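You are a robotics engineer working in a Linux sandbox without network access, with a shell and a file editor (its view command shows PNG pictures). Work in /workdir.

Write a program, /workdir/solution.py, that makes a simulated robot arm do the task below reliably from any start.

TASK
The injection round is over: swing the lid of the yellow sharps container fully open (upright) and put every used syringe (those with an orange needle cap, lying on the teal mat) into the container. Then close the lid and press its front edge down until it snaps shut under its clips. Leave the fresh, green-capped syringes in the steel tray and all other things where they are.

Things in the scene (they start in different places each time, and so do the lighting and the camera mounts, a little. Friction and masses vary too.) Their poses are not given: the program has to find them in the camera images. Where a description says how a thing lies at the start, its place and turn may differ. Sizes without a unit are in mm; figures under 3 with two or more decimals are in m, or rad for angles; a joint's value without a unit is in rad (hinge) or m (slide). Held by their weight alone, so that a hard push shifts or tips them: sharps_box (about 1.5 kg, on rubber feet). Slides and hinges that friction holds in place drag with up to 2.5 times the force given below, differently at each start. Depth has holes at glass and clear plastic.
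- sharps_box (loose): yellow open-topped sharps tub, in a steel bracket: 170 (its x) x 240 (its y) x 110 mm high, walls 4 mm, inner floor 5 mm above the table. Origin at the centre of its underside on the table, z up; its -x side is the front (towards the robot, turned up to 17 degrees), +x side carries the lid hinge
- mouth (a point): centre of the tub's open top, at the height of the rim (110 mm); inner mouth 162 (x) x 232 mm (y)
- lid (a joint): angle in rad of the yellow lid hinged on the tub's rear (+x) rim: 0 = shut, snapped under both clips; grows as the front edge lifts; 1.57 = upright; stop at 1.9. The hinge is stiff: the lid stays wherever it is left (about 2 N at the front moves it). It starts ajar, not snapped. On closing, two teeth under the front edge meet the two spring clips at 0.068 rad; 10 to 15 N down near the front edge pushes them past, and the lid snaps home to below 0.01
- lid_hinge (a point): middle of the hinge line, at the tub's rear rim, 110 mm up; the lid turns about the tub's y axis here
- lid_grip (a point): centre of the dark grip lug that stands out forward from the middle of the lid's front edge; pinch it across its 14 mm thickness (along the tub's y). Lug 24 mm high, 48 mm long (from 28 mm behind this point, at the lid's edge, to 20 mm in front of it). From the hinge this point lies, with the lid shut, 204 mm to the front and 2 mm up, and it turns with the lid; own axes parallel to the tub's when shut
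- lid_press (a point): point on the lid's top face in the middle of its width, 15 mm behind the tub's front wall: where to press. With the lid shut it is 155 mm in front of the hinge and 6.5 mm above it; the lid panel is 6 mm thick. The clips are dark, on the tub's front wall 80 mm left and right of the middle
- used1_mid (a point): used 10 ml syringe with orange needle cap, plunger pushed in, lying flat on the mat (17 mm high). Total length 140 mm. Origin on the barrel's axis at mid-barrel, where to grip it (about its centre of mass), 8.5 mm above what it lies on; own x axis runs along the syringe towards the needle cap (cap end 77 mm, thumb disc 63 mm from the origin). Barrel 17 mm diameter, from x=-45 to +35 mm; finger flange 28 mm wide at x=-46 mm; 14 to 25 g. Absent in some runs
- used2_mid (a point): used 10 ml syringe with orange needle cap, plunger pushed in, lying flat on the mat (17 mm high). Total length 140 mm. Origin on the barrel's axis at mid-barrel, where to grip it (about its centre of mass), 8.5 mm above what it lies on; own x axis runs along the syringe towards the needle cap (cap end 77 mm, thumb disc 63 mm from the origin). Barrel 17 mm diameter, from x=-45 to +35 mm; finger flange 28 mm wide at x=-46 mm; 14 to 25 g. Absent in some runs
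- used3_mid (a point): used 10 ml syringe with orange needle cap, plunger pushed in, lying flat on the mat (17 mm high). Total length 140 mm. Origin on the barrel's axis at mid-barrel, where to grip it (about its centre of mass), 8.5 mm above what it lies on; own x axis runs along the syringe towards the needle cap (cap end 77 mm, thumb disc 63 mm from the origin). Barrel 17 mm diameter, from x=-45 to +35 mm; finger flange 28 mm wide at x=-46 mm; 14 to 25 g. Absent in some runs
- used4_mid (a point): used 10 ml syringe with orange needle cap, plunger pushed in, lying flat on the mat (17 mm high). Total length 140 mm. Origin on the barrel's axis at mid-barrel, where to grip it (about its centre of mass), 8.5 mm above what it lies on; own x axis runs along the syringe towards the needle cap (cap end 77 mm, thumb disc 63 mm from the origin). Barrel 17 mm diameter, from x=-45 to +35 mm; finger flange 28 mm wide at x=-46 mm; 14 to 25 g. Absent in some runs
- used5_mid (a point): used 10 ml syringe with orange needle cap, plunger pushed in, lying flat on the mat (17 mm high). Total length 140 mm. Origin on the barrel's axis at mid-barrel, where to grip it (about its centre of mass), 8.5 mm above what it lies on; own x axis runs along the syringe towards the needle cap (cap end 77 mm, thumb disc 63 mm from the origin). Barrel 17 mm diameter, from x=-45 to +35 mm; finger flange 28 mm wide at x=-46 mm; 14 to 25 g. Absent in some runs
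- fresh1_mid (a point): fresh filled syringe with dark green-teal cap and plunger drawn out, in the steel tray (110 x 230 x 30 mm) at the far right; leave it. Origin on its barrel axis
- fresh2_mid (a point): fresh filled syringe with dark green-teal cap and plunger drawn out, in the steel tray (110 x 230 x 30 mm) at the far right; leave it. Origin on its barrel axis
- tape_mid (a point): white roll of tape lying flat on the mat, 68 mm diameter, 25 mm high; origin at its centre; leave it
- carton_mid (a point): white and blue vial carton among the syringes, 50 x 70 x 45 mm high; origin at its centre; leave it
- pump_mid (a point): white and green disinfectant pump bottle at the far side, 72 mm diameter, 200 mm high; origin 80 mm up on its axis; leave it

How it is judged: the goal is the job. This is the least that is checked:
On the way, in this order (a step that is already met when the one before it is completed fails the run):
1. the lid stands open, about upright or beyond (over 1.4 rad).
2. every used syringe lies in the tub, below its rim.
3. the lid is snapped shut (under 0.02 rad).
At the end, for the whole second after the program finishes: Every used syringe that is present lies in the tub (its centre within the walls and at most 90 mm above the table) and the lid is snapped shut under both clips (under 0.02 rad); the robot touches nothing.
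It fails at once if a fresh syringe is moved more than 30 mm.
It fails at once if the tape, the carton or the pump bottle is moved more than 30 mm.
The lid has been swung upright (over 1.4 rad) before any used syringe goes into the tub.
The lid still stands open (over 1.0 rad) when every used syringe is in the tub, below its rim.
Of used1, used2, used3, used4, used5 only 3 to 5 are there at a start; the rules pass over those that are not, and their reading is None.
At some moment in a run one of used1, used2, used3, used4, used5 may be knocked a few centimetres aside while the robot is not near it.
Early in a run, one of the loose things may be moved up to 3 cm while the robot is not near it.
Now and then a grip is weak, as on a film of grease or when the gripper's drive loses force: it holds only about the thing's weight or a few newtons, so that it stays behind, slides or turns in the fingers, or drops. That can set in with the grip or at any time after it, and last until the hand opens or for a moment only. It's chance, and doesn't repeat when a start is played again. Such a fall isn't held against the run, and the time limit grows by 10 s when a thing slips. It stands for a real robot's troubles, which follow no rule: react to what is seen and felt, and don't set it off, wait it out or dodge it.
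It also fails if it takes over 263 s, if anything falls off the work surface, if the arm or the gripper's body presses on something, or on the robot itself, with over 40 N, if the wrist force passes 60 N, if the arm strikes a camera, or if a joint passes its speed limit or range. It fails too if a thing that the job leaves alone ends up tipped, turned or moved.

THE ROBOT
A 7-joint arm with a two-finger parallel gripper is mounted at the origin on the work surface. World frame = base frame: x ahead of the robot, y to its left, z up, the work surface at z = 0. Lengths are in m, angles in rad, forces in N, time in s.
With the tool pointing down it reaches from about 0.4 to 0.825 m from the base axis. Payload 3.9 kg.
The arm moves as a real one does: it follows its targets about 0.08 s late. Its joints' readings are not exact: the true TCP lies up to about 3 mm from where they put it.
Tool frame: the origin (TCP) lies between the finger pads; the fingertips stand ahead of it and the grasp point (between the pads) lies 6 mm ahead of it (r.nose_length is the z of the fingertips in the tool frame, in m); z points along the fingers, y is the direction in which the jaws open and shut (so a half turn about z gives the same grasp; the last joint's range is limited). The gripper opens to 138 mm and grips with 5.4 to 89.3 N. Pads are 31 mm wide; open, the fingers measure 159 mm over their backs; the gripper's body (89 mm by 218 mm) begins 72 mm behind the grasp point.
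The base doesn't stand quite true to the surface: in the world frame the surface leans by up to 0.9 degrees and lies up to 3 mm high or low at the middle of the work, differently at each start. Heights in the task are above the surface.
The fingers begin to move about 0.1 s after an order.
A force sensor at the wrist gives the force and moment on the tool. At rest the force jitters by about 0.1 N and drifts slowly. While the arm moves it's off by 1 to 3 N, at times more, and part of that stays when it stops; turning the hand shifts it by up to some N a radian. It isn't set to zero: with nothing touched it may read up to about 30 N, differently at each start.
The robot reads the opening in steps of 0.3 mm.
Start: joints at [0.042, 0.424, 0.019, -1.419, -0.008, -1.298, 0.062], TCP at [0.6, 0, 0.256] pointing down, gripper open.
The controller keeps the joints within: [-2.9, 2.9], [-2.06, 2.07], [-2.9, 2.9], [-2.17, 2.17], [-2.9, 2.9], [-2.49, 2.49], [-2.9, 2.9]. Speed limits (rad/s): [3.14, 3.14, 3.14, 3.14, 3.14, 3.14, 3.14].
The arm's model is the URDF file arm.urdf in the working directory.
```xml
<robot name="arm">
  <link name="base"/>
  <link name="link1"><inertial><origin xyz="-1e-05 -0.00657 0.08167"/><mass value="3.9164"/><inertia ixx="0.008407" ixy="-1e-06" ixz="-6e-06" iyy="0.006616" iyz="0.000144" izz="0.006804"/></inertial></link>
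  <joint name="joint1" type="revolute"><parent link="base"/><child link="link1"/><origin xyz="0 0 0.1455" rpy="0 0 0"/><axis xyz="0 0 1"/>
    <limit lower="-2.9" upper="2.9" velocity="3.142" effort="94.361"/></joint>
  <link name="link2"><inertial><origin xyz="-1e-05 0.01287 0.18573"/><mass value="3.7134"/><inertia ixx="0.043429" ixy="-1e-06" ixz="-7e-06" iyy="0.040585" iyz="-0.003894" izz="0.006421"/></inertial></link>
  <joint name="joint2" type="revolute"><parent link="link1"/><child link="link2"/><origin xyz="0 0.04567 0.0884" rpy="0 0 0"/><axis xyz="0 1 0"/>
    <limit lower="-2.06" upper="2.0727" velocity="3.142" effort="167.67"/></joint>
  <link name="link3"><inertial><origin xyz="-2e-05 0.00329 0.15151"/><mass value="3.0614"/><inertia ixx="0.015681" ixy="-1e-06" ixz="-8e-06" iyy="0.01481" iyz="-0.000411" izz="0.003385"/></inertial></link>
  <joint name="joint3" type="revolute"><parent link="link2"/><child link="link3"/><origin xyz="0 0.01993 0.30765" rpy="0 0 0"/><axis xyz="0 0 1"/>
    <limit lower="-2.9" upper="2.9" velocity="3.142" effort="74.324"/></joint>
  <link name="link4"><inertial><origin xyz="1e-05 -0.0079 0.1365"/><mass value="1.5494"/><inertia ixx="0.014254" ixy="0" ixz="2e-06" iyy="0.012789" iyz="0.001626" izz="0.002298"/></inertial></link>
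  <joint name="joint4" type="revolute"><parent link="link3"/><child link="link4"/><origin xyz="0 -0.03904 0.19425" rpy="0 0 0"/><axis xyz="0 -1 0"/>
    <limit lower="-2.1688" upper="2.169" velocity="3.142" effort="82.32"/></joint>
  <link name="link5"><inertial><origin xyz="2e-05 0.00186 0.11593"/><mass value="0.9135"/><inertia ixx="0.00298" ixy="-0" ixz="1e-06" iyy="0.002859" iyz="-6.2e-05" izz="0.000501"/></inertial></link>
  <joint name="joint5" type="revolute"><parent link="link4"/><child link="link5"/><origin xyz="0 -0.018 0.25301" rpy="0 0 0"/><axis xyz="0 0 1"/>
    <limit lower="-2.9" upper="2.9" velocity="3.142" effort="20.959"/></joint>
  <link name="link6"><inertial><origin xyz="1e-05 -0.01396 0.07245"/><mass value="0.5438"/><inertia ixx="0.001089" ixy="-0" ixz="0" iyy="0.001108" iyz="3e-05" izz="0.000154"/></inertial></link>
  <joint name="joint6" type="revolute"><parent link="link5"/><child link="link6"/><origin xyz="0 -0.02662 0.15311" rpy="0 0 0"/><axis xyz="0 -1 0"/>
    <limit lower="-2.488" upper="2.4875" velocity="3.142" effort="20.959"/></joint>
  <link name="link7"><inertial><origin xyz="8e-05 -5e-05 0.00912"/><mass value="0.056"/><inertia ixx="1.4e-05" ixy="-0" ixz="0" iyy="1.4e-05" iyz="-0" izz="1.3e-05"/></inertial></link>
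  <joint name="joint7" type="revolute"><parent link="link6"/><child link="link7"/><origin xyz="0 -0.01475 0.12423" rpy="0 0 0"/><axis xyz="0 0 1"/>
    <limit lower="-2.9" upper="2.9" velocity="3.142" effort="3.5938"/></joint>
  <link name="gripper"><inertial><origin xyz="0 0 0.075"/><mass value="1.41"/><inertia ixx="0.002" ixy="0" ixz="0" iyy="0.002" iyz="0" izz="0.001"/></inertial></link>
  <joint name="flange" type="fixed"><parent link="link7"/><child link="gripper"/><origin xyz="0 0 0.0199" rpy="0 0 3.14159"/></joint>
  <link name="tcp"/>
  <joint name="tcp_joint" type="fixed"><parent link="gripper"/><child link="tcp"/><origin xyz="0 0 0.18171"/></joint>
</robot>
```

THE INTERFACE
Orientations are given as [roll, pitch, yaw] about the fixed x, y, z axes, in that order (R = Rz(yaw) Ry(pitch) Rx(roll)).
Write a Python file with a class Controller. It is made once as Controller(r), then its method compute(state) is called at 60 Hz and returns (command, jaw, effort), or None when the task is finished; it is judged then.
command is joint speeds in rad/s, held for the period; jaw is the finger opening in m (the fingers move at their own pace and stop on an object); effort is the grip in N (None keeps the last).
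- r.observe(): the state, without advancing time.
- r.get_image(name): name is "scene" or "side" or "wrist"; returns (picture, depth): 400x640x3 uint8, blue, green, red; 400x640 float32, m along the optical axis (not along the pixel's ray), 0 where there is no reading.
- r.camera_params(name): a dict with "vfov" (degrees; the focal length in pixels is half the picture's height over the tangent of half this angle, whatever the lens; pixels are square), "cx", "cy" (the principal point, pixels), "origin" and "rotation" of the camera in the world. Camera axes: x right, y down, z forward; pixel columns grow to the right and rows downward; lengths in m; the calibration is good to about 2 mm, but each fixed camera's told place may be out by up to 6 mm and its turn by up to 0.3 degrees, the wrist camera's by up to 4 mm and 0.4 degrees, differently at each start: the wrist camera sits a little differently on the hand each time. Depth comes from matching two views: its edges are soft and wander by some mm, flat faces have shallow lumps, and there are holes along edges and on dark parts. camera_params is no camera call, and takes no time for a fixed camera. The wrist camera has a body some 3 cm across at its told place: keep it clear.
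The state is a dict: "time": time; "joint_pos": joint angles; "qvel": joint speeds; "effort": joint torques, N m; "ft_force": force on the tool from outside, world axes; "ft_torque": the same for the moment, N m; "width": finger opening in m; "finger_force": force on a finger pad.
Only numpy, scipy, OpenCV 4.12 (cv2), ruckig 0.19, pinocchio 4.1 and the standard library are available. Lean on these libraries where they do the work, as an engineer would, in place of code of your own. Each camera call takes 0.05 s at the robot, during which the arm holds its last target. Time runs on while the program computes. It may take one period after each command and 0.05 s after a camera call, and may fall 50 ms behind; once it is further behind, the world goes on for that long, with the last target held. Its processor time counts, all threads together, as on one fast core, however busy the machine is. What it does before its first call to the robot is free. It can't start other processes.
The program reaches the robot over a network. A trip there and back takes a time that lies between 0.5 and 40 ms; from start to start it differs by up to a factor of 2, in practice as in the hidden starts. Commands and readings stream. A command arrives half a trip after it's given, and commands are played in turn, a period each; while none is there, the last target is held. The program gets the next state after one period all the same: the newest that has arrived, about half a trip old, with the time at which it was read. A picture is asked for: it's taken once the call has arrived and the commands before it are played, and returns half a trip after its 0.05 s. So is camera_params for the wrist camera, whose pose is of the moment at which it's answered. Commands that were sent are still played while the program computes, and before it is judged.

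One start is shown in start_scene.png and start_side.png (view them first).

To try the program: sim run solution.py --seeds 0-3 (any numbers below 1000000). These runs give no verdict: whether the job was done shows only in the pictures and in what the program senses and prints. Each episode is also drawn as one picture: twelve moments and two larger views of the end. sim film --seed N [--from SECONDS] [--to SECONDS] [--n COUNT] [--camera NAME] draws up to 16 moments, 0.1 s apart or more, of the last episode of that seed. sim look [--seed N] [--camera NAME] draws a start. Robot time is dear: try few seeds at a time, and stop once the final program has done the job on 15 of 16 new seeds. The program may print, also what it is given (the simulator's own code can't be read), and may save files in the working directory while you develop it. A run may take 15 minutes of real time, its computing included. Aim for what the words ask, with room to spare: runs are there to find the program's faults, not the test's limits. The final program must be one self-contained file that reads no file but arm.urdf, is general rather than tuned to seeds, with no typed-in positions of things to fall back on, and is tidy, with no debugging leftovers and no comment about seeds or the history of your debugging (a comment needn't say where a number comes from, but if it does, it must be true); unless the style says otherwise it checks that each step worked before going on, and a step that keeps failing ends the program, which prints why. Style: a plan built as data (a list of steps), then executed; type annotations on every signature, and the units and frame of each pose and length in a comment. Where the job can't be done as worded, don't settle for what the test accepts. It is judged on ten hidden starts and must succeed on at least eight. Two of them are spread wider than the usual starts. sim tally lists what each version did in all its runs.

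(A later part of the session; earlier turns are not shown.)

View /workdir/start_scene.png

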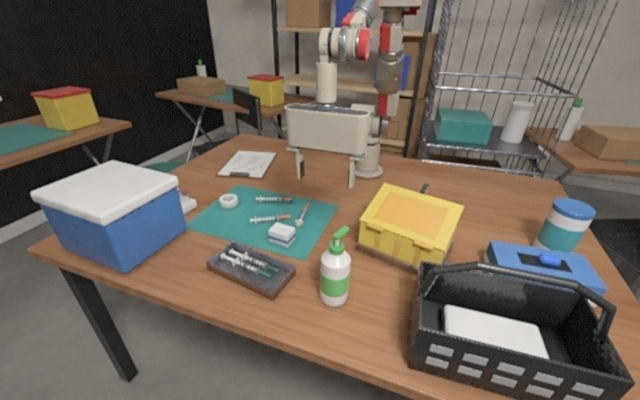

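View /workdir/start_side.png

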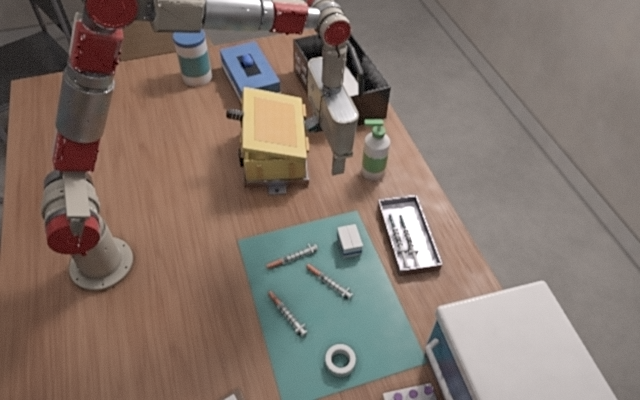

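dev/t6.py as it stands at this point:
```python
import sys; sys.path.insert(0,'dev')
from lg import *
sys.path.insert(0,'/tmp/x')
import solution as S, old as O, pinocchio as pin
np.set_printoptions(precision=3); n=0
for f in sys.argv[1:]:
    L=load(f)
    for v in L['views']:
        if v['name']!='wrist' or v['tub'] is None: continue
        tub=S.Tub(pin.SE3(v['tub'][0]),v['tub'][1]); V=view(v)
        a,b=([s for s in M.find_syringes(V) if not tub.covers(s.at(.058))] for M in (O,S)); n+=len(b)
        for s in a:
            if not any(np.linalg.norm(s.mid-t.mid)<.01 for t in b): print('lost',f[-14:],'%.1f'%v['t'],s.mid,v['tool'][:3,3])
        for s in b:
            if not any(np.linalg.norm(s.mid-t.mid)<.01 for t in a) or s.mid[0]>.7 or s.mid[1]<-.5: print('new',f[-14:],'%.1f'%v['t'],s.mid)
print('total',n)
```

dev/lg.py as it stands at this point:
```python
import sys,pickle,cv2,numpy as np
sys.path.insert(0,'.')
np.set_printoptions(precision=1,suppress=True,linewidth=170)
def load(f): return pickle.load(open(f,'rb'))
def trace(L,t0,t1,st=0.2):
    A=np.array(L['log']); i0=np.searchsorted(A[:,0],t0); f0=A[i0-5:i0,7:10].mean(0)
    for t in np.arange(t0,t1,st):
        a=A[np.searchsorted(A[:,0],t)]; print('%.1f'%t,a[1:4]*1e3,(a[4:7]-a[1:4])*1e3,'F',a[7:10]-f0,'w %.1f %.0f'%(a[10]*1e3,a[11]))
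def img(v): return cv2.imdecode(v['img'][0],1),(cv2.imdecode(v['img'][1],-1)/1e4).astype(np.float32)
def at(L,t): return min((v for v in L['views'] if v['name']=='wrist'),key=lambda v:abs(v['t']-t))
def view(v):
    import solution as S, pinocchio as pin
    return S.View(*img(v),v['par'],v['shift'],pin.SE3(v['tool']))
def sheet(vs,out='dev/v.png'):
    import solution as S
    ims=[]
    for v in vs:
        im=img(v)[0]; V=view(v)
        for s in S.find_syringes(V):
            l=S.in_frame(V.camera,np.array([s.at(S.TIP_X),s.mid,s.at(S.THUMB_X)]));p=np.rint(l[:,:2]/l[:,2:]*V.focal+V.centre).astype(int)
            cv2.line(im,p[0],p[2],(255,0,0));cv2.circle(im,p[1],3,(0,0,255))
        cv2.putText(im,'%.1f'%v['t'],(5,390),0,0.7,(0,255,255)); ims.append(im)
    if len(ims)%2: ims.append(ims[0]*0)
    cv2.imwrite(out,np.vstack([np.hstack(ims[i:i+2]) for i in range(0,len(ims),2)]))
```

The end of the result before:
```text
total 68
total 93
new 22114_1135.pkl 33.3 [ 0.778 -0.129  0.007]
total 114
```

```bash
cd /workdir; rm -rf /tmp/x/solution.py /tmp/x/__pycache__; export OMP_NUM_THREADS=1 OPENBLAS_NUM_THREADS=1; ls dev/data/r*.pkl | xargs -n3 -P4 python dev/t6.py; python - <<'E'
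import sys; sys.path.insert(0,'dev')
from lg import *
L=load('dev/data/r21706_2187.pkl');M=load('dev/data/r22114_1135.pkl')
sheet([at(M,33.3),at(M,71.9),at(M,101),at(M,120)])
E
```

View /workdir/dev/v.png

```text
lost 22173_2741.pkl 17.3 [ 0.528 -0.171  0.011] [0.621 0.185 0.399]
lost 22173_2741.pkl 90.4 [0.56  0.026 0.005] [ 0.6   -0.103  0.16 ]
lost 22173_2741.pkl 104.3 [0.561 0.026 0.005] [ 0.597 -0.104  0.161]
lost 22173_2741.pkl 114.6 [0.576 0.026 0.014] [0.474 0.156 0.227]
total 64
lost 21260_2187.pkl 81.3 [0.602 0.019 0.008] [0.521 0.187 0.236]
lost 21260_2187.pkl 87.8 [0.59  0.022 0.004] [ 0.421 -0.142  0.165]
lost 21260_2187.pkl 103.8 [0.603 0.019 0.008] [0.522 0.188 0.236]
lost 21744_1457.pkl 117.3 [0.516 0.171 0.047] [0.513 0.104 0.241]
lost 21744_1457.pkl 161.2 [0.516 0.171 0.042] [0.463 0.158 0.391]
total 88
lost 21789_3311.pkl 194.3 [0.513 0.194 0.038] [0.512 0.125 0.235]
lost 22114_1135.pkl 33.3 [ 0.778 -0.129  0.007] [ 0.421 -0.156  0.161]
lost 22114_1135.pkl 71.9 [0.554 0.063 0.012] [0.534 0.239 0.241]
total 111
```

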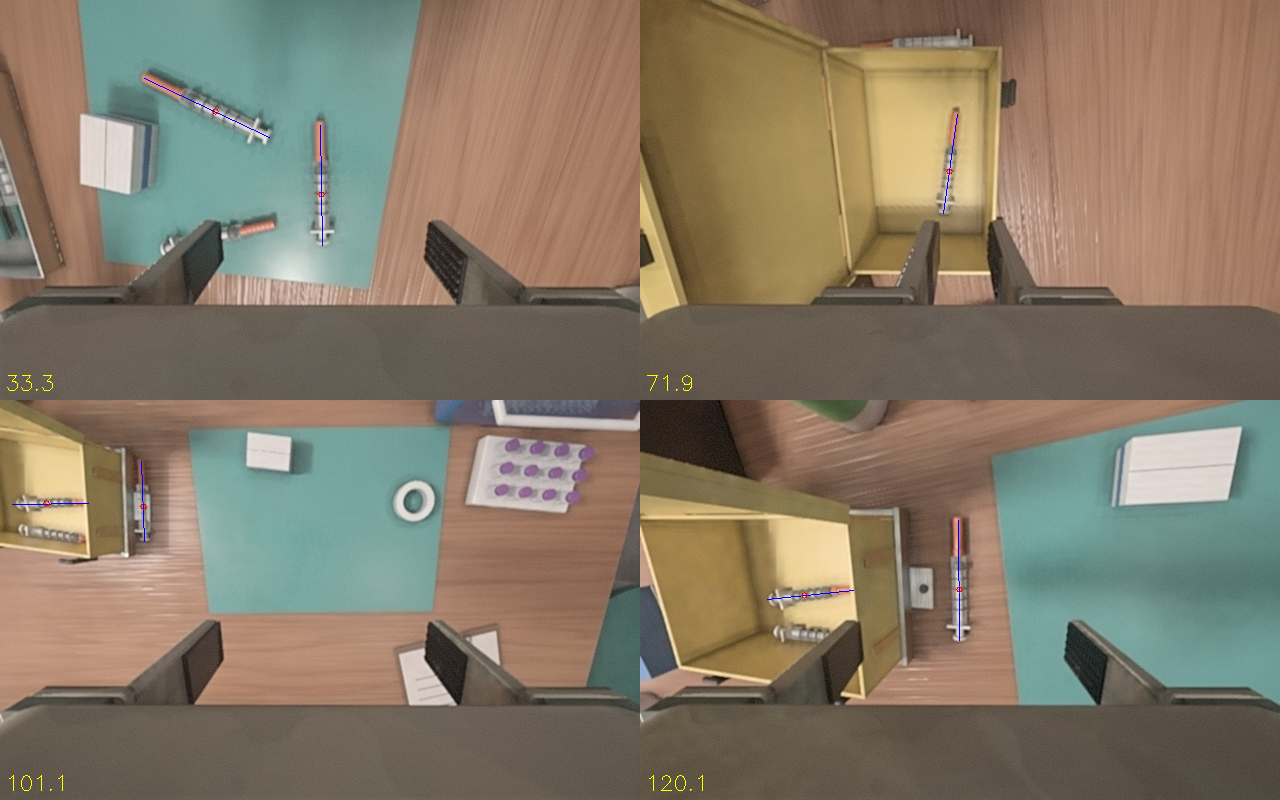

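```bash
cd /workdir; awk 'length>120{print "LONG "FNR}' solution.py; python -m pyflakes solution.py 2>&1 | head; sed -n 1,100p solution.py; sed -n '/^class Step:/,$p' solution.py
```

```text
"""Open the sharps container, put every used syringe into it and snap its lid shut.

The job is a list of steps (Job.survey_plan, Job.work_plan); each has an action, a check and a number of tries.
Actions are generators that yield one joint-speed command per control period.

Units are m, rad, s and N throughout. Frames:
  world    the robot's base: x ahead, y left, z up. A "height" is measured from the work surface as a view sees it.
  tool     origin at the TCP, z along the fingers, y along the jaws' travel, x towards the wrist camera.
  tub      origin under the tub's middle on the surface, x towards the hinge, z up.
  lid      origin at the middle of the hinge line; parallel to the tub frame when the lid is shut.
  syringe  origin at mid-barrel, x towards the cap.
"""
from __future__ import annotations

import itertools
from dataclasses import dataclass, replace
from functools import partial
from typing import Any, Callable, Generator, Iterator

import cv2
import numpy as np
import pinocchio as pin
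import ruckig
from scipy.interpolate import CubicSpline
from scipy.optimize import least_squares
from scipy.spatial import cKDTree

Array = np.ndarray
Motion = Generator[Array, None, Any]  # yields joint speeds, rad/s

DT = 1 / 60  # s, control period
UP = np.array([0.0, 0.0, 1.0])  # world frame

# Arm
JOINT_SPEED = 2.0  # rad/s, most that a planned move asks of a joint
JOINT_MARGIN = 0.035  # rad, kept from the ends of each joint's range
ELBOW_BEND = 0.3  # rad, least bend of joint 4, which keeps the arm off its stretched singularity
FAST, GENTLE, CAREFUL, CREEP = 0.45, 0.15, 0.05, 0.02  # m/s, TCP speeds
TRAVEL_Z = 0.39  # m, world z of the TCP at which the fingers clear the upright lid
CARRY_Z = 0.23  # m, world z of the TCP at which the fingers clear the pump, and a hanging syringe the rim
BUMP_FORCE, TOUCH_FORCE = 8.0, 4.0  # N, wrist force that ends a careful move, and a creeping one
PROBE_RELIEF = 0.0025  # m, drawn back along the tool's z after a contact

# Hand (m, tool frame)
JAW_OPEN = 0.138
PAD_HALF_WIDTH = 0.0155  # along x
FINGER_THICKNESS = 0.012  # along y
PAD_TOP_Z = -0.033  # the ledge at the pads' upper end
HAND_PARTS = (  # (x of the middle, half size in x, half size in y, z of the lower face)
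    (0.0, 0.031, 0.109, -0.080),  # body
    (-0.04, 0.02, 0.03, -0.066),  # boss on the body's back
    (0.0, 0.022, 0.058, -0.066),  # finger carriages, at the opening for a syringe
    (0.07, 0.03, 0.025, -0.14),  # wrist camera
)
EMPTY_WIDTH = 0.005  # m, opening under which the fingers hold nothing

# Container (m)
TUB_HALF = np.array([0.085, 0.120])  # outer half size, tub frame x and y
RIM_HEIGHT = 0.110
HINGE = np.array([0.085, 0.0, RIM_HEIGHT])  # tub frame
LID_GRIP = np.array([-0.204, 0.0, 0.002])  # lid frame
LID_PRESS = np.array([-0.155, 0.0, 0.0065])  # lid frame
LUG_THICKNESS = 0.014
# Solids as (middle, half size), mirrored in y: the walls in the tub frame, the lid's parts in the lid frame.
WALLS = (((0.083, 0, 0.055), (0.002, 0.120, 0.055)), ((-0.083, 0, 0.055), (0.002, 0.120, 0.055)),
         ((0, 0.118, 0.055), (0.085, 0.002, 0.055)))
PANEL = ((-0.091, 0, 0.0035), (0.085, 0.122, 0.003))
KNUCKLE = ((0.0, 0.070, 0.0), (0.006, 0.023, 0.006))
LUG = ((-0.200, 0, 0.002), (0.024, 0.007, 0.012))
LID_OPEN = 1.70  # rad, a little past upright, to leave room for the hand's body
LID_OPEN_ENOUGH = 1.61  # rad
LID_LOWERED = 0.13  # rad, just above the clips
LID_LOW_ENOUGH = 0.30  # rad, from here down the lid can be pressed
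LID_SHUT = 0.02  # rad
LUG_EFFORT = 20.0  # N, light enough for the lug to pivot between the pads
PRESS_FORCE = 27.0  # N, above the clips' 15 N plus the hinge's drag
TUB_HOVER_X = -0.050  # m, tub frame: TCP above the mouth, well clear of the lid
DROP_XS = (-0.033, -0.043)  # m, tub frame: TCP at release, used in turn
DROP_HEIGHTS = (0.072, 0.09, 0.11, 0.13)  # m, tub frame z of the TCP at release: the lowest within reach

# Syringe (m, syringe frame)
BARREL_RADIUS = 0.0085
CAP_X, CAP_RADIUS = 0.058, 0.005  # the cap's middle
TIP_X, THUMB_X, FLANGE_X = 0.077, -0.063, -0.046
SYRINGE_EFFORT = 25.0  # N
TIP_GAP = 0.0035  # m, fingertips above the surface while they close
AMPLE_ROOM = 0.008  # m, clearance around the hand beyond which more is worth nothing
HOVER = 0.14  # m, TCP back along the tool's z from a grasp, for the close look


class StepFailed(Exception):
    """A step did not do its work; the message says why."""


class NoRoom(StepFailed):
    """No grasp of a syringe fits between the obstacles (m, world frame) and within the arm's reach."""

    def __init__(self, syringe: Syringe, obstacles: Array) -> None:
        super().__init__(f"the hand has no room, or no reach, to grip the syringe at {syringe.mid.round(3)}")
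        self.syringe, self.obstacles = syringe, obstacles
class Step:
    name: str
    act: Callable[[], Motion]
    check: Callable[[], Motion]  # raises StepFailed unless the action did its work
    tries: int


class Job:
    """The plan's steps, and what they have learnt about the scene."""
    tub: Tub
    mat: Array  # m, world x and y of the mat's middle

    def __init__(self, robot: Any, arm: Arm) -> None:
        self.robot, self.arm = robot, arm
        self.nose = float(robot.nose_length)  # m, fingertips' z in the tool frame
        self.camera_shift = np.zeros(3)  # m, tool frame: correction of the wrist camera's place
        self.scenery = np.empty((0, 3))  # m, world frame: tall things, as of the last search
        self.blocked: list[Pose] = []  # grasps on the way to which the hand hit something
        self.expected = 0  # used syringes seen at the start
        self.none_left = False  # a search of the whole table found no used syringe
        self.stowed = 0  # syringes let go of inside the tub
        self.fell_at_tub = 0  # syringes that fell from the hand where they could land in the tub

    def survey_plan(self) -> list[Step]:
        return [
            Step("calibrate the wrist camera", self.calibrate, self.check_calibration, 3),
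            Step("find the container and the mat", self.find_tub_and_mat, self.check_lid_in_reach, 3),
            Step("count the used syringes", self.count_syringes, self.check_count, 3),
        ]

    def work_plan(self) -> list[Step]:
        return [
            Step("open the lid", partial(self.swing_lid, LID_OPEN), self.check_lid_open, 5),
            *[Step(f"stow syringe {n + 1} of {self.expected}", self.stow_one, self.check_rim_clear, 8)
              for n in range(self.expected)],
            Step("stow any that is left", self.stow_rest, self.check_all_stowed, 5),
            Step("lower the lid", partial(self.swing_lid, LID_LOWERED), self.check_lid_lowered, 5),
            Step("press the lid shut", self.press_lid, self.check_lid_shut, 4),
        ]

    # Looking

    def snapshot(self, name: str) -> View:
        picture, depth = self.robot.get_image(name)
        params, tool = self.robot.camera_params(name), self.arm.tool
        shift = tool.rotation @ self.camera_shift if name == "wrist" else np.zeros(3)
        return View(picture, depth, params, shift, tool)

    def look(self) -> Motion:
        """Returns the wrist camera's view once the arm is at rest."""
        yield from self.arm.settle()
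        return self.snapshot("wrist")

    def look_at_tub(self) -> Motion:
        """Update the tub's pose and lid angle from here. Returns the view."""
        view = yield from self.look()
        self.tub = fit_tub([view], self.tub.frame.translation[:2], self.tub.yaw)
        return view

    def look_at_lid(self) -> Motion:
        """Update the tub's pose and lid angle from above the lug."""
        self.arm.jaw = JAW_OPEN
        lug = self.lug_pose(self.tub.angle, 0.0)
        above = lug.at_z(max(lug.pos[2] + 0.085, 0.30))
        yield from self.arm.travel(self.arm.within_reach(replace(above, pos=above.pos + 0.02 * heading(lug.yaw))))
        yield from self.arm.open_to(JAW_OPEN)
        yield from self.look_at_tub()

    def viewpoints(self) -> list[Pose]:
        """Poses that overlook the mat (the first), and then all the places where a dropped syringe may lie."""
        tub = self.tub.frame.translation[:2]
        between = (self.mat + tub) / 2
        places = (self.mat + [-0.06, 0], self.mat + [0.07, -0.08], between + [0.09, 0], tub + [-0.10, 0.04],
                  between + [-0.14, -0.08])  # m, world x and y of the TCP
        return [self.arm.within_reach(Pose(np.array([*place, TRAVEL_Z]), 0.0)) for place in places]

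    def search(self, viewpoints: list[Pose]) -> Motion:
        """Returns the first view that shows used syringes outside the tub, and those syringes; else the last view."""
        self.arm.jaw = JAW_OPEN
        for viewpoint in viewpoints:
            yield from self.arm.travel(viewpoint)
            view = yield from self.look()
            strays = self.strays(view)
            if strays:
                self.update_scenery(view)
                break
        return view, strays

    def update_scenery(self, view: View) -> None:
        """Note the tall things. The fixed cameras are too coarse for the tub, so its fitted shape stands in there."""
        coarse = np.vstack([without_specks(fixed.obstacles(0.06)) for fixed in self.fixed_views()])
        self.scenery = np.vstack([coarse[tub_distance(self.tub, coarse, 0.0) > 0.035], self.tub.outline(),
                                  without_specks(view.obstacles(0.06))])

    def fixed_views(self) -> list[View]:
        return [self.snapshot(name) for name in ("scene", "side")]

    def strays(self, view: View) -> list[Syringe]:
        """The used syringes in a view that are outside the tub or stick out of it."""
        clear = rim_is_clear(view, self.tub)
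        return [syringe for syringe in find_syringes(view)
                if not (self.tub.holds(syringe) or clear and self.tub.covers(syringe.at(CAP_X)))]

    # Survey

    def calibrate(self) -> Motion:
        self.camera_shift = np.zeros(3)
        view = yield from self.look()
        self.camera_shift = camera_offset(view, self.arm.tool, self.arm.state["width"])

    def check_calibration(self) -> Motion:
        view = yield from self.look()
        left = camera_offset(view, self.arm.tool, self.arm.state["width"])  # m, tool frame
        require(np.linalg.norm(left) < 0.002, "the fingers still appear off their place")

    def find_tub_and_mat(self) -> Motion:
        yield from self.arm.rise()
        yield from self.arm.settle()
        views = self.fixed_views()
        self.mat = find_patch(views, "teal mat", (72, 100), 35, (-0.012, 0.012))
        self.tub = fit_tub(views, find_patch(views, "yellow container", (15, 35), 70, (0.05, 0.2)), 0.0)

    def check_lid_in_reach(self) -> Motion:
        yield from self.arm.wait(DT)
        self.lug_pitch(LID_OPEN)

    def count_syringes(self) -> Motion:
        _, strays = yield from self.search(self.viewpoints())
        self.expected = len(strays)

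    def check_count(self) -> Motion:
        yield from self.arm.wait(DT)
        require(self.expected > 0, "no used syringe is in view")

    # Lid

    def lug_pose(self, angle: float, pitch: float) -> Pose:
        """The tool's pose for pinching the lug at a lid angle (rad), with the tool at `pitch` (rad)."""
        return Pose(self.tub.lid_frame(angle).act(LID_GRIP), self.tub.yaw, pitch).backed(0.003)

    def lug_pitch(self, goal: float) -> float:
        """The least tilt (rad) of the tool with which it can take the lid to the angle `goal` (rad)."""
        return self.arm.least_pitch(self.lug_pose(self.tub.angle, 0.0), self.lug_pose(goal, 0.0))

    def swing_lid(self, goal: float) -> Motion:
        """Pinch the lug, take the lid to the angle `goal` (rad) and let go."""
        arm = self.arm
        for _ in range(3):
            before = self.lug_pose(self.tub.angle, 0.0)
            yield from self.look_at_lid()
            if np.linalg.norm(self.lug_pose(self.tub.angle, 0.0).pos - before.pos) < 0.015:
                break
        pinch = self.lug_pose(self.tub.angle, self.lug_pitch(goal))
        arm.jaw = 0.06
        yield from arm.move(pinch.backed(0.05))
        yield from arm.settle()
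        try:
            require(not (yield from arm.probe(pinch, CAREFUL, BUMP_FORCE)), "the fingers hit something at the lug")
            rest = yield from arm.rest_force()
            yield from arm.grip(LUG_EFFORT)
            require(abs(arm.state["width"] - LUG_THICKNESS) < 0.005, "the fingers missed the lug")
            yield from self.follow_hinge(goal, rest)
        except StepFailed:
            yield from self.leave_lug()
            raise
        yield from self.leave_lug()

    def follow_hinge(self, goal: float, rest: Array) -> Motion:
        """Move the lug to the lid angle `goal` (rad), giving way to forces across its arc.

        `rest` is the wrist force (N, world axes) with nothing touched.
        """
        arm, start, pitch = self.arm, self.tub.angle, self.arm.pose.pitch
        give = arm.pose.pos - self.lug_pose(start, pitch).pos  # m, world frame
        for turned in profile(goal - start, 0.5, 0.5):
            angle = start + turned
            force, tangent = arm.force - rest, self.tub.lid_frame(angle).rotation[:, 2]
            require(np.linalg.norm(force) < 25, "the lid resists")
            require(arm.holding, "the lug slipped out of the fingers")
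            across = force - (force @ tangent) * tangent
            excess = max(0.0, 1 - 2.5 / max(np.linalg.norm(across), 1e-6))  # share above a 2.5 N dead band
            give += 0.0015 * excess * across * DT  # 1.5 mm/s per N
            pose = self.lug_pose(angle, pitch)
            yield from arm.track(replace(pose, pos=pose.pos + give))
            self.tub = replace(self.tub, angle=angle)
        yield from arm.wait(0.25)

    def leave_lug(self) -> Motion:
        yield from self.arm.open_to(0.06)
        yield from self.arm.move(self.arm.pose.backed(0.06))

    def check_lid_open(self) -> Motion:
        yield from self.look_at_lid()
        require(self.tub.angle > LID_OPEN_ENOUGH, f"the lid stands at only {self.tub.angle:.2f} rad")

    def check_lid_lowered(self) -> Motion:
        yield from self.look_at_lid()
        require(self.tub.angle < LID_LOW_ENOUGH, f"the lid still stands at {self.tub.angle:.2f} rad")

    def press_lid(self) -> Motion:
        """Push on the lid's front with closed fingers until it is home or the force is reached."""
        arm, tub = self.arm, self.tub
        touch, home = (Pose(tub.lid_frame(angle).act(LID_PRESS), tub.yaw).backed(self.nose)
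                       for angle in (tub.angle, 0.0))
        above = replace(home.at_z(touch.pos[2] + 0.025), pitch=arm.least_pitch(home))
        arm.jaw, arm.effort = 0.0, 2 * SYRINGE_EFFORT
        yield from arm.move(above)
        yield from arm.settle()
        rest = yield from arm.rest_force()
        firm = 0.0  # s, for which the push has been near its full force
        for _ in range(round(15 / DT)):
            push = (arm.force - rest)[2]
            firm = firm + DT if push > PRESS_FORCE - 4 else 0.0
            if firm > 0.3 or arm.pose.pos[2] < home.pos[2] - 0.02:
                break
            top_speed = 0.02 if arm.pose.pos[2] > home.pos[2] + 0.018 else 0.007  # m/s
            speed = np.clip(0.0007 * (PRESS_FORCE - push), -top_speed, top_speed)
            yield from arm.track(arm.pose.at_z(arm.pose.pos[2] - speed * DT))
        yield from arm.move(above.backed(0.05), GENTLE)

    def check_lid_shut(self) -> Motion:
        yield from self.look_at_lid()
        require(self.tub.angle < LID_SHUT, f"the lid has not snapped: it stands at {self.tub.angle:.3f} rad")

    # Syringes

    def choose_grasp(self, view: View, wanted: list[Syringe], seen: list[Syringe]) -> Grasp:
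        """The best grasp of any wanted syringe. As a last resort the fingers may push other used syringes aside."""
        clear_parts = thinned(view.cast(np.flatnonzero(view.holes), wanted[0].mid, UP), 0.004)
        obstacles = np.vstack([view.obstacles(0.007), self.scenery, clear_parts])
        for cloud in (obstacles, obstacles[~np.any([syringe.owns(obstacles) for syringe in seen], axis=0)]):
            grasps = []
            for syringe in wanted:
                if (grasp := plan_grasp(self.arm, self.nose, syringe, cloud, self.blocked)) is not None:
                    grasps.append(grasp)
                    if grasp.score > AMPLE_ROOM - 0.001:
                        break
            if grasps:
                return max(grasps, key=lambda candidate: candidate.score)
        raise NoRoom(wanted[0], obstacles)

    def beside_tub(self, point: Array) -> bool:
        """Whether a TCP place (m, world frame) is so far to the tub's side that the turning hand clears the lid."""
        return bool(abs(self.tub.frame.actInv(point)[1]) > TUB_HALF[1] + 0.14)

    def aim(self, grasp: Grasp) -> Motion:
        """Hover over a grasp and plan it anew from close by, until it stays put. Returns the final grasp."""
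        for _ in range(3):
            hover = grasp.pose.backed(HOVER)
            direct = self.beside_tub(self.arm.pose.pos) and self.beside_tub(hover.pos)
            yield from (self.arm.move if direct else self.arm.travel)(hover)
            view = yield from self.look()
            seen = self.strays(view)
            near = [syringe for syringe in seen if np.linalg.norm(syringe.mid - grasp.syringe.mid) < 0.08]
            require(bool(near), "the syringe is no longer where it was seen")
            syringe = min(near, key=lambda other: np.linalg.norm(other.mid - grasp.syringe.mid))
            planned, grasp = grasp.pose, self.choose_grasp(view, [syringe], seen)
            if np.linalg.norm(grasp.pose.pos - planned.pos) < 0.025 and abs(grasp.pose.yaw - planned.yaw) < 0.35:
                return grasp
        raise StepFailed("the syringe's place does not stay the same from look to look")

    def pick(self, grasp: Grasp) -> Motion:
        """Grip a syringe and lift it."""
        arm, pose = self.arm, grasp.pose
        arm.jaw = grasp.opening
        yield from arm.move(pose.backed(HOVER))
        yield from arm.move(pose.backed(0.055))
        yield from arm.open_to(grasp.opening)
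        yield from arm.settle()
        blocked = yield from arm.probe(pose.backed(0.016), CAREFUL, BUMP_FORCE)
        if not blocked:
            yield from arm.probe(pose, CREEP, TOUCH_FORCE)
            blocked = arm.pose.pos[2] > pose.pos[2] + 0.007
        if blocked:
            self.blocked.append(pose)
        else:
            yield from arm.grip(SYRINGE_EFFORT)
        yield from arm.withdraw(pose.backed(HOVER))
        require(not blocked, "the fingers hit something on the way down")
        require(arm.holding, "the syringe stayed behind")

    def drag_clear(self, syringe: Syringe, obstacles: Array) -> Motion:
        """Slide a syringe away from the obstacles (m, world frame) under the fingertips, if there is a way."""
        arm = self.arm
        drag = plan_drag(arm, self.nose, syringe, obstacles)
        if drag is None:
            return
        start, shift = drag
        yield from arm.travel(start.backed(HOVER))
        view = yield from self.look()
        require(any(np.linalg.norm(seen.mid - syringe.mid) < 0.012 for seen in self.strays(view)),
                "the syringe is no longer where it was seen")
        yield from arm.open_to(0.0)
        yield from arm.move(start.backed(0.04))
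        yield from arm.settle()
        if (yield from arm.probe(start.backed(-0.006), CREEP, TOUCH_FORCE)) and arm.pose.pos[2] < start.pos[2] + 0.01:
            yield from arm.move(arm.pose.backed(-PROBE_RELIEF), CREEP)
            yield from arm.move(replace(arm.pose, pos=arm.pose.pos + shift), CAREFUL)
        yield from arm.withdraw(arm.pose.backed(HOVER))

    def tub_pose(self, x: float, y: float, z: float, side: float) -> Pose:
        """The tool at a tub-frame place (m), with tool x along the tub's y (side 1) or against it (side -1)."""
        return Pose(self.tub.frame.act(np.array([x, y, z])), self.tub.yaw + side * np.pi / 2)

    def carry(self, overhang: float) -> Motion:
        """Take the held syringe, whose middle lies `overhang` (m) along tool x, into the tub and let go of it."""
        arm = self.arm
        side = 1.0 if arm.pose.yaw > self.tub.yaw else -1.0
        y = -side * overhang  # m, tub frame: the TCP's place that centres the syringe
        hover = self.tub_pose(TUB_HOVER_X, y, CARRY_Z, side)
        # Past the gate the hand has finished turning and runs along the lid; else it goes in from above the lid.
        gate_y = np.sign(self.tub.frame.actInv(arm.pose.pos)[1]) * (TUB_HALF[1] + 0.11)  # m, tub frame
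        route = [arm.within_reach(arm.pose.at_z(CARRY_Z)), self.tub_pose(TUB_HOVER_X, gate_y, CARRY_Z, side), hover]
        if not (self.beside_tub(arm.pose.pos) and arm.can_follow(route)):
            route = [route[0], arm.within_reach(arm.pose.at_z(TRAVEL_Z)), hover.at_z(TRAVEL_Z), hover]
        last_held = arm.tool.translation  # m, world frame

        def watch() -> bool:
            nonlocal last_held
            if arm.holding:
                last_held = arm.tool.translation
            return False

        def require_held() -> None:
            if not arm.holding:
                self.fell_at_tub += self.tub.covers(last_held, margin=0.15)
                raise StepFailed("the syringe fell on the way")

        for waypoint in route:
            yield from arm.move(waypoint, FAST, watch)
            require_held()
        yield from self.look_at_tub()
        require_held()
        require(self.tub.angle > 1.55, f"the lid has sunk to {self.tub.angle:.2f} rad")
        x = DROP_XS[self.stowed % len(DROP_XS)]
        releases = [self.tub_pose(x, y, z, side) for z in DROP_HEIGHTS]
        yield from arm.move(self.tub_pose(x, y, RIM_HEIGHT + 0.025, side), GENTLE)
        yield from arm.probe(next(filter(arm.reaches, releases), arm.pose), CAREFUL, BUMP_FORCE)
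        yield from arm.open_to(min(arm.state["width"] + 0.016, 0.045))
        yield from arm.wait(0.3)
        self.stowed += 1
        yield from arm.withdraw(self.tub_pose(x, y, RIM_HEIGHT + 0.06, side))

    def stow_one(self) -> Motion:
        """Put one used syringe into the tub, unless none is to be found outside it."""
        if self.arm.holding:
            yield from self.carry(0.0)
            return
        if not self.none_left:
            view, strays = yield from self.search(self.viewpoints())
            self.none_left = not strays
        if self.none_left:
            return
        try:
            grasp = yield from self.aim(self.choose_grasp(view, strays, strays))
        except NoRoom as cramped:
            yield from self.drag_clear(cramped.syringe, cramped.obstacles)
            raise
        yield from self.pick(grasp)
        yield from self.carry(grasp.pose.frame.actInv(grasp.syringe.at((TIP_X + THUMB_X) / 2))[0])

    def stow_rest(self) -> Motion:
        while not self.none_left:
            yield from self.stow_one()

    def check_rim_clear(self) -> Motion:
        side = 1.0 if self.arm.pose.yaw > self.tub.yaw else -1.0
        yield from self.arm.travel(self.tub_pose(TUB_HOVER_X, -side * 0.025, CARRY_Z + 0.01, side))
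        view = yield from self.look_at_tub()
        if not rim_is_clear(view, self.tub):
            self.none_left = False
            raise StepFailed("something sticks out above the tub's rim")

    def check_all_stowed(self) -> Motion:
        yield from self.check_rim_clear()
        if self.stowed + self.fell_at_tub < self.expected:
            self.none_left = False
            raise StepFailed(f"only {self.stowed} of {self.expected} syringes are accounted for")


class Controller:
    """Executes the job's plan, one control period per call."""

    def __init__(self, r: Any) -> None:
        cv2.setNumThreads(1)
        self.arm = Arm(r.observe())
        self.job = Job(r, self.arm)
        self.program = self.run()

    def compute(self, state: dict) -> tuple[Array, float, float] | None:
        self.arm.state = state
        speeds = next(self.program, None)
        return None if speeds is None else (speeds, self.arm.jaw, self.arm.effort)

    def run(self) -> Motion:
        try:
            for make_plan in (self.job.survey_plan, self.job.work_plan):
                for step in make_plan():
                    yield from self.execute(step)
            self.report(f"done: no used syringe is left out, and the lid is shut ({self.job.tub.angle:.3f} rad)")
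        except StepFailed as failure:
            self.report(f"stopped: {failure}")
        yield from self.arm.wait(0.3)

    def execute(self, step: Step) -> Motion:
        for attempt in range(1, step.tries + 1):
            try:
                yield from step.act()
                yield from step.check()
            except StepFailed as failure:
                reason = str(failure)
                self.report(f"{step.name}: try {attempt} failed: {reason}")
            else:
                self.report(f"{step.name}: ok")
                return
        raise StepFailed(f"could not {step.name} in {step.tries} tries: {reason}")

    def report(self, text: str) -> None:
        print(f"[{self.arm.state['time']:6.1f} s] {text}")
```

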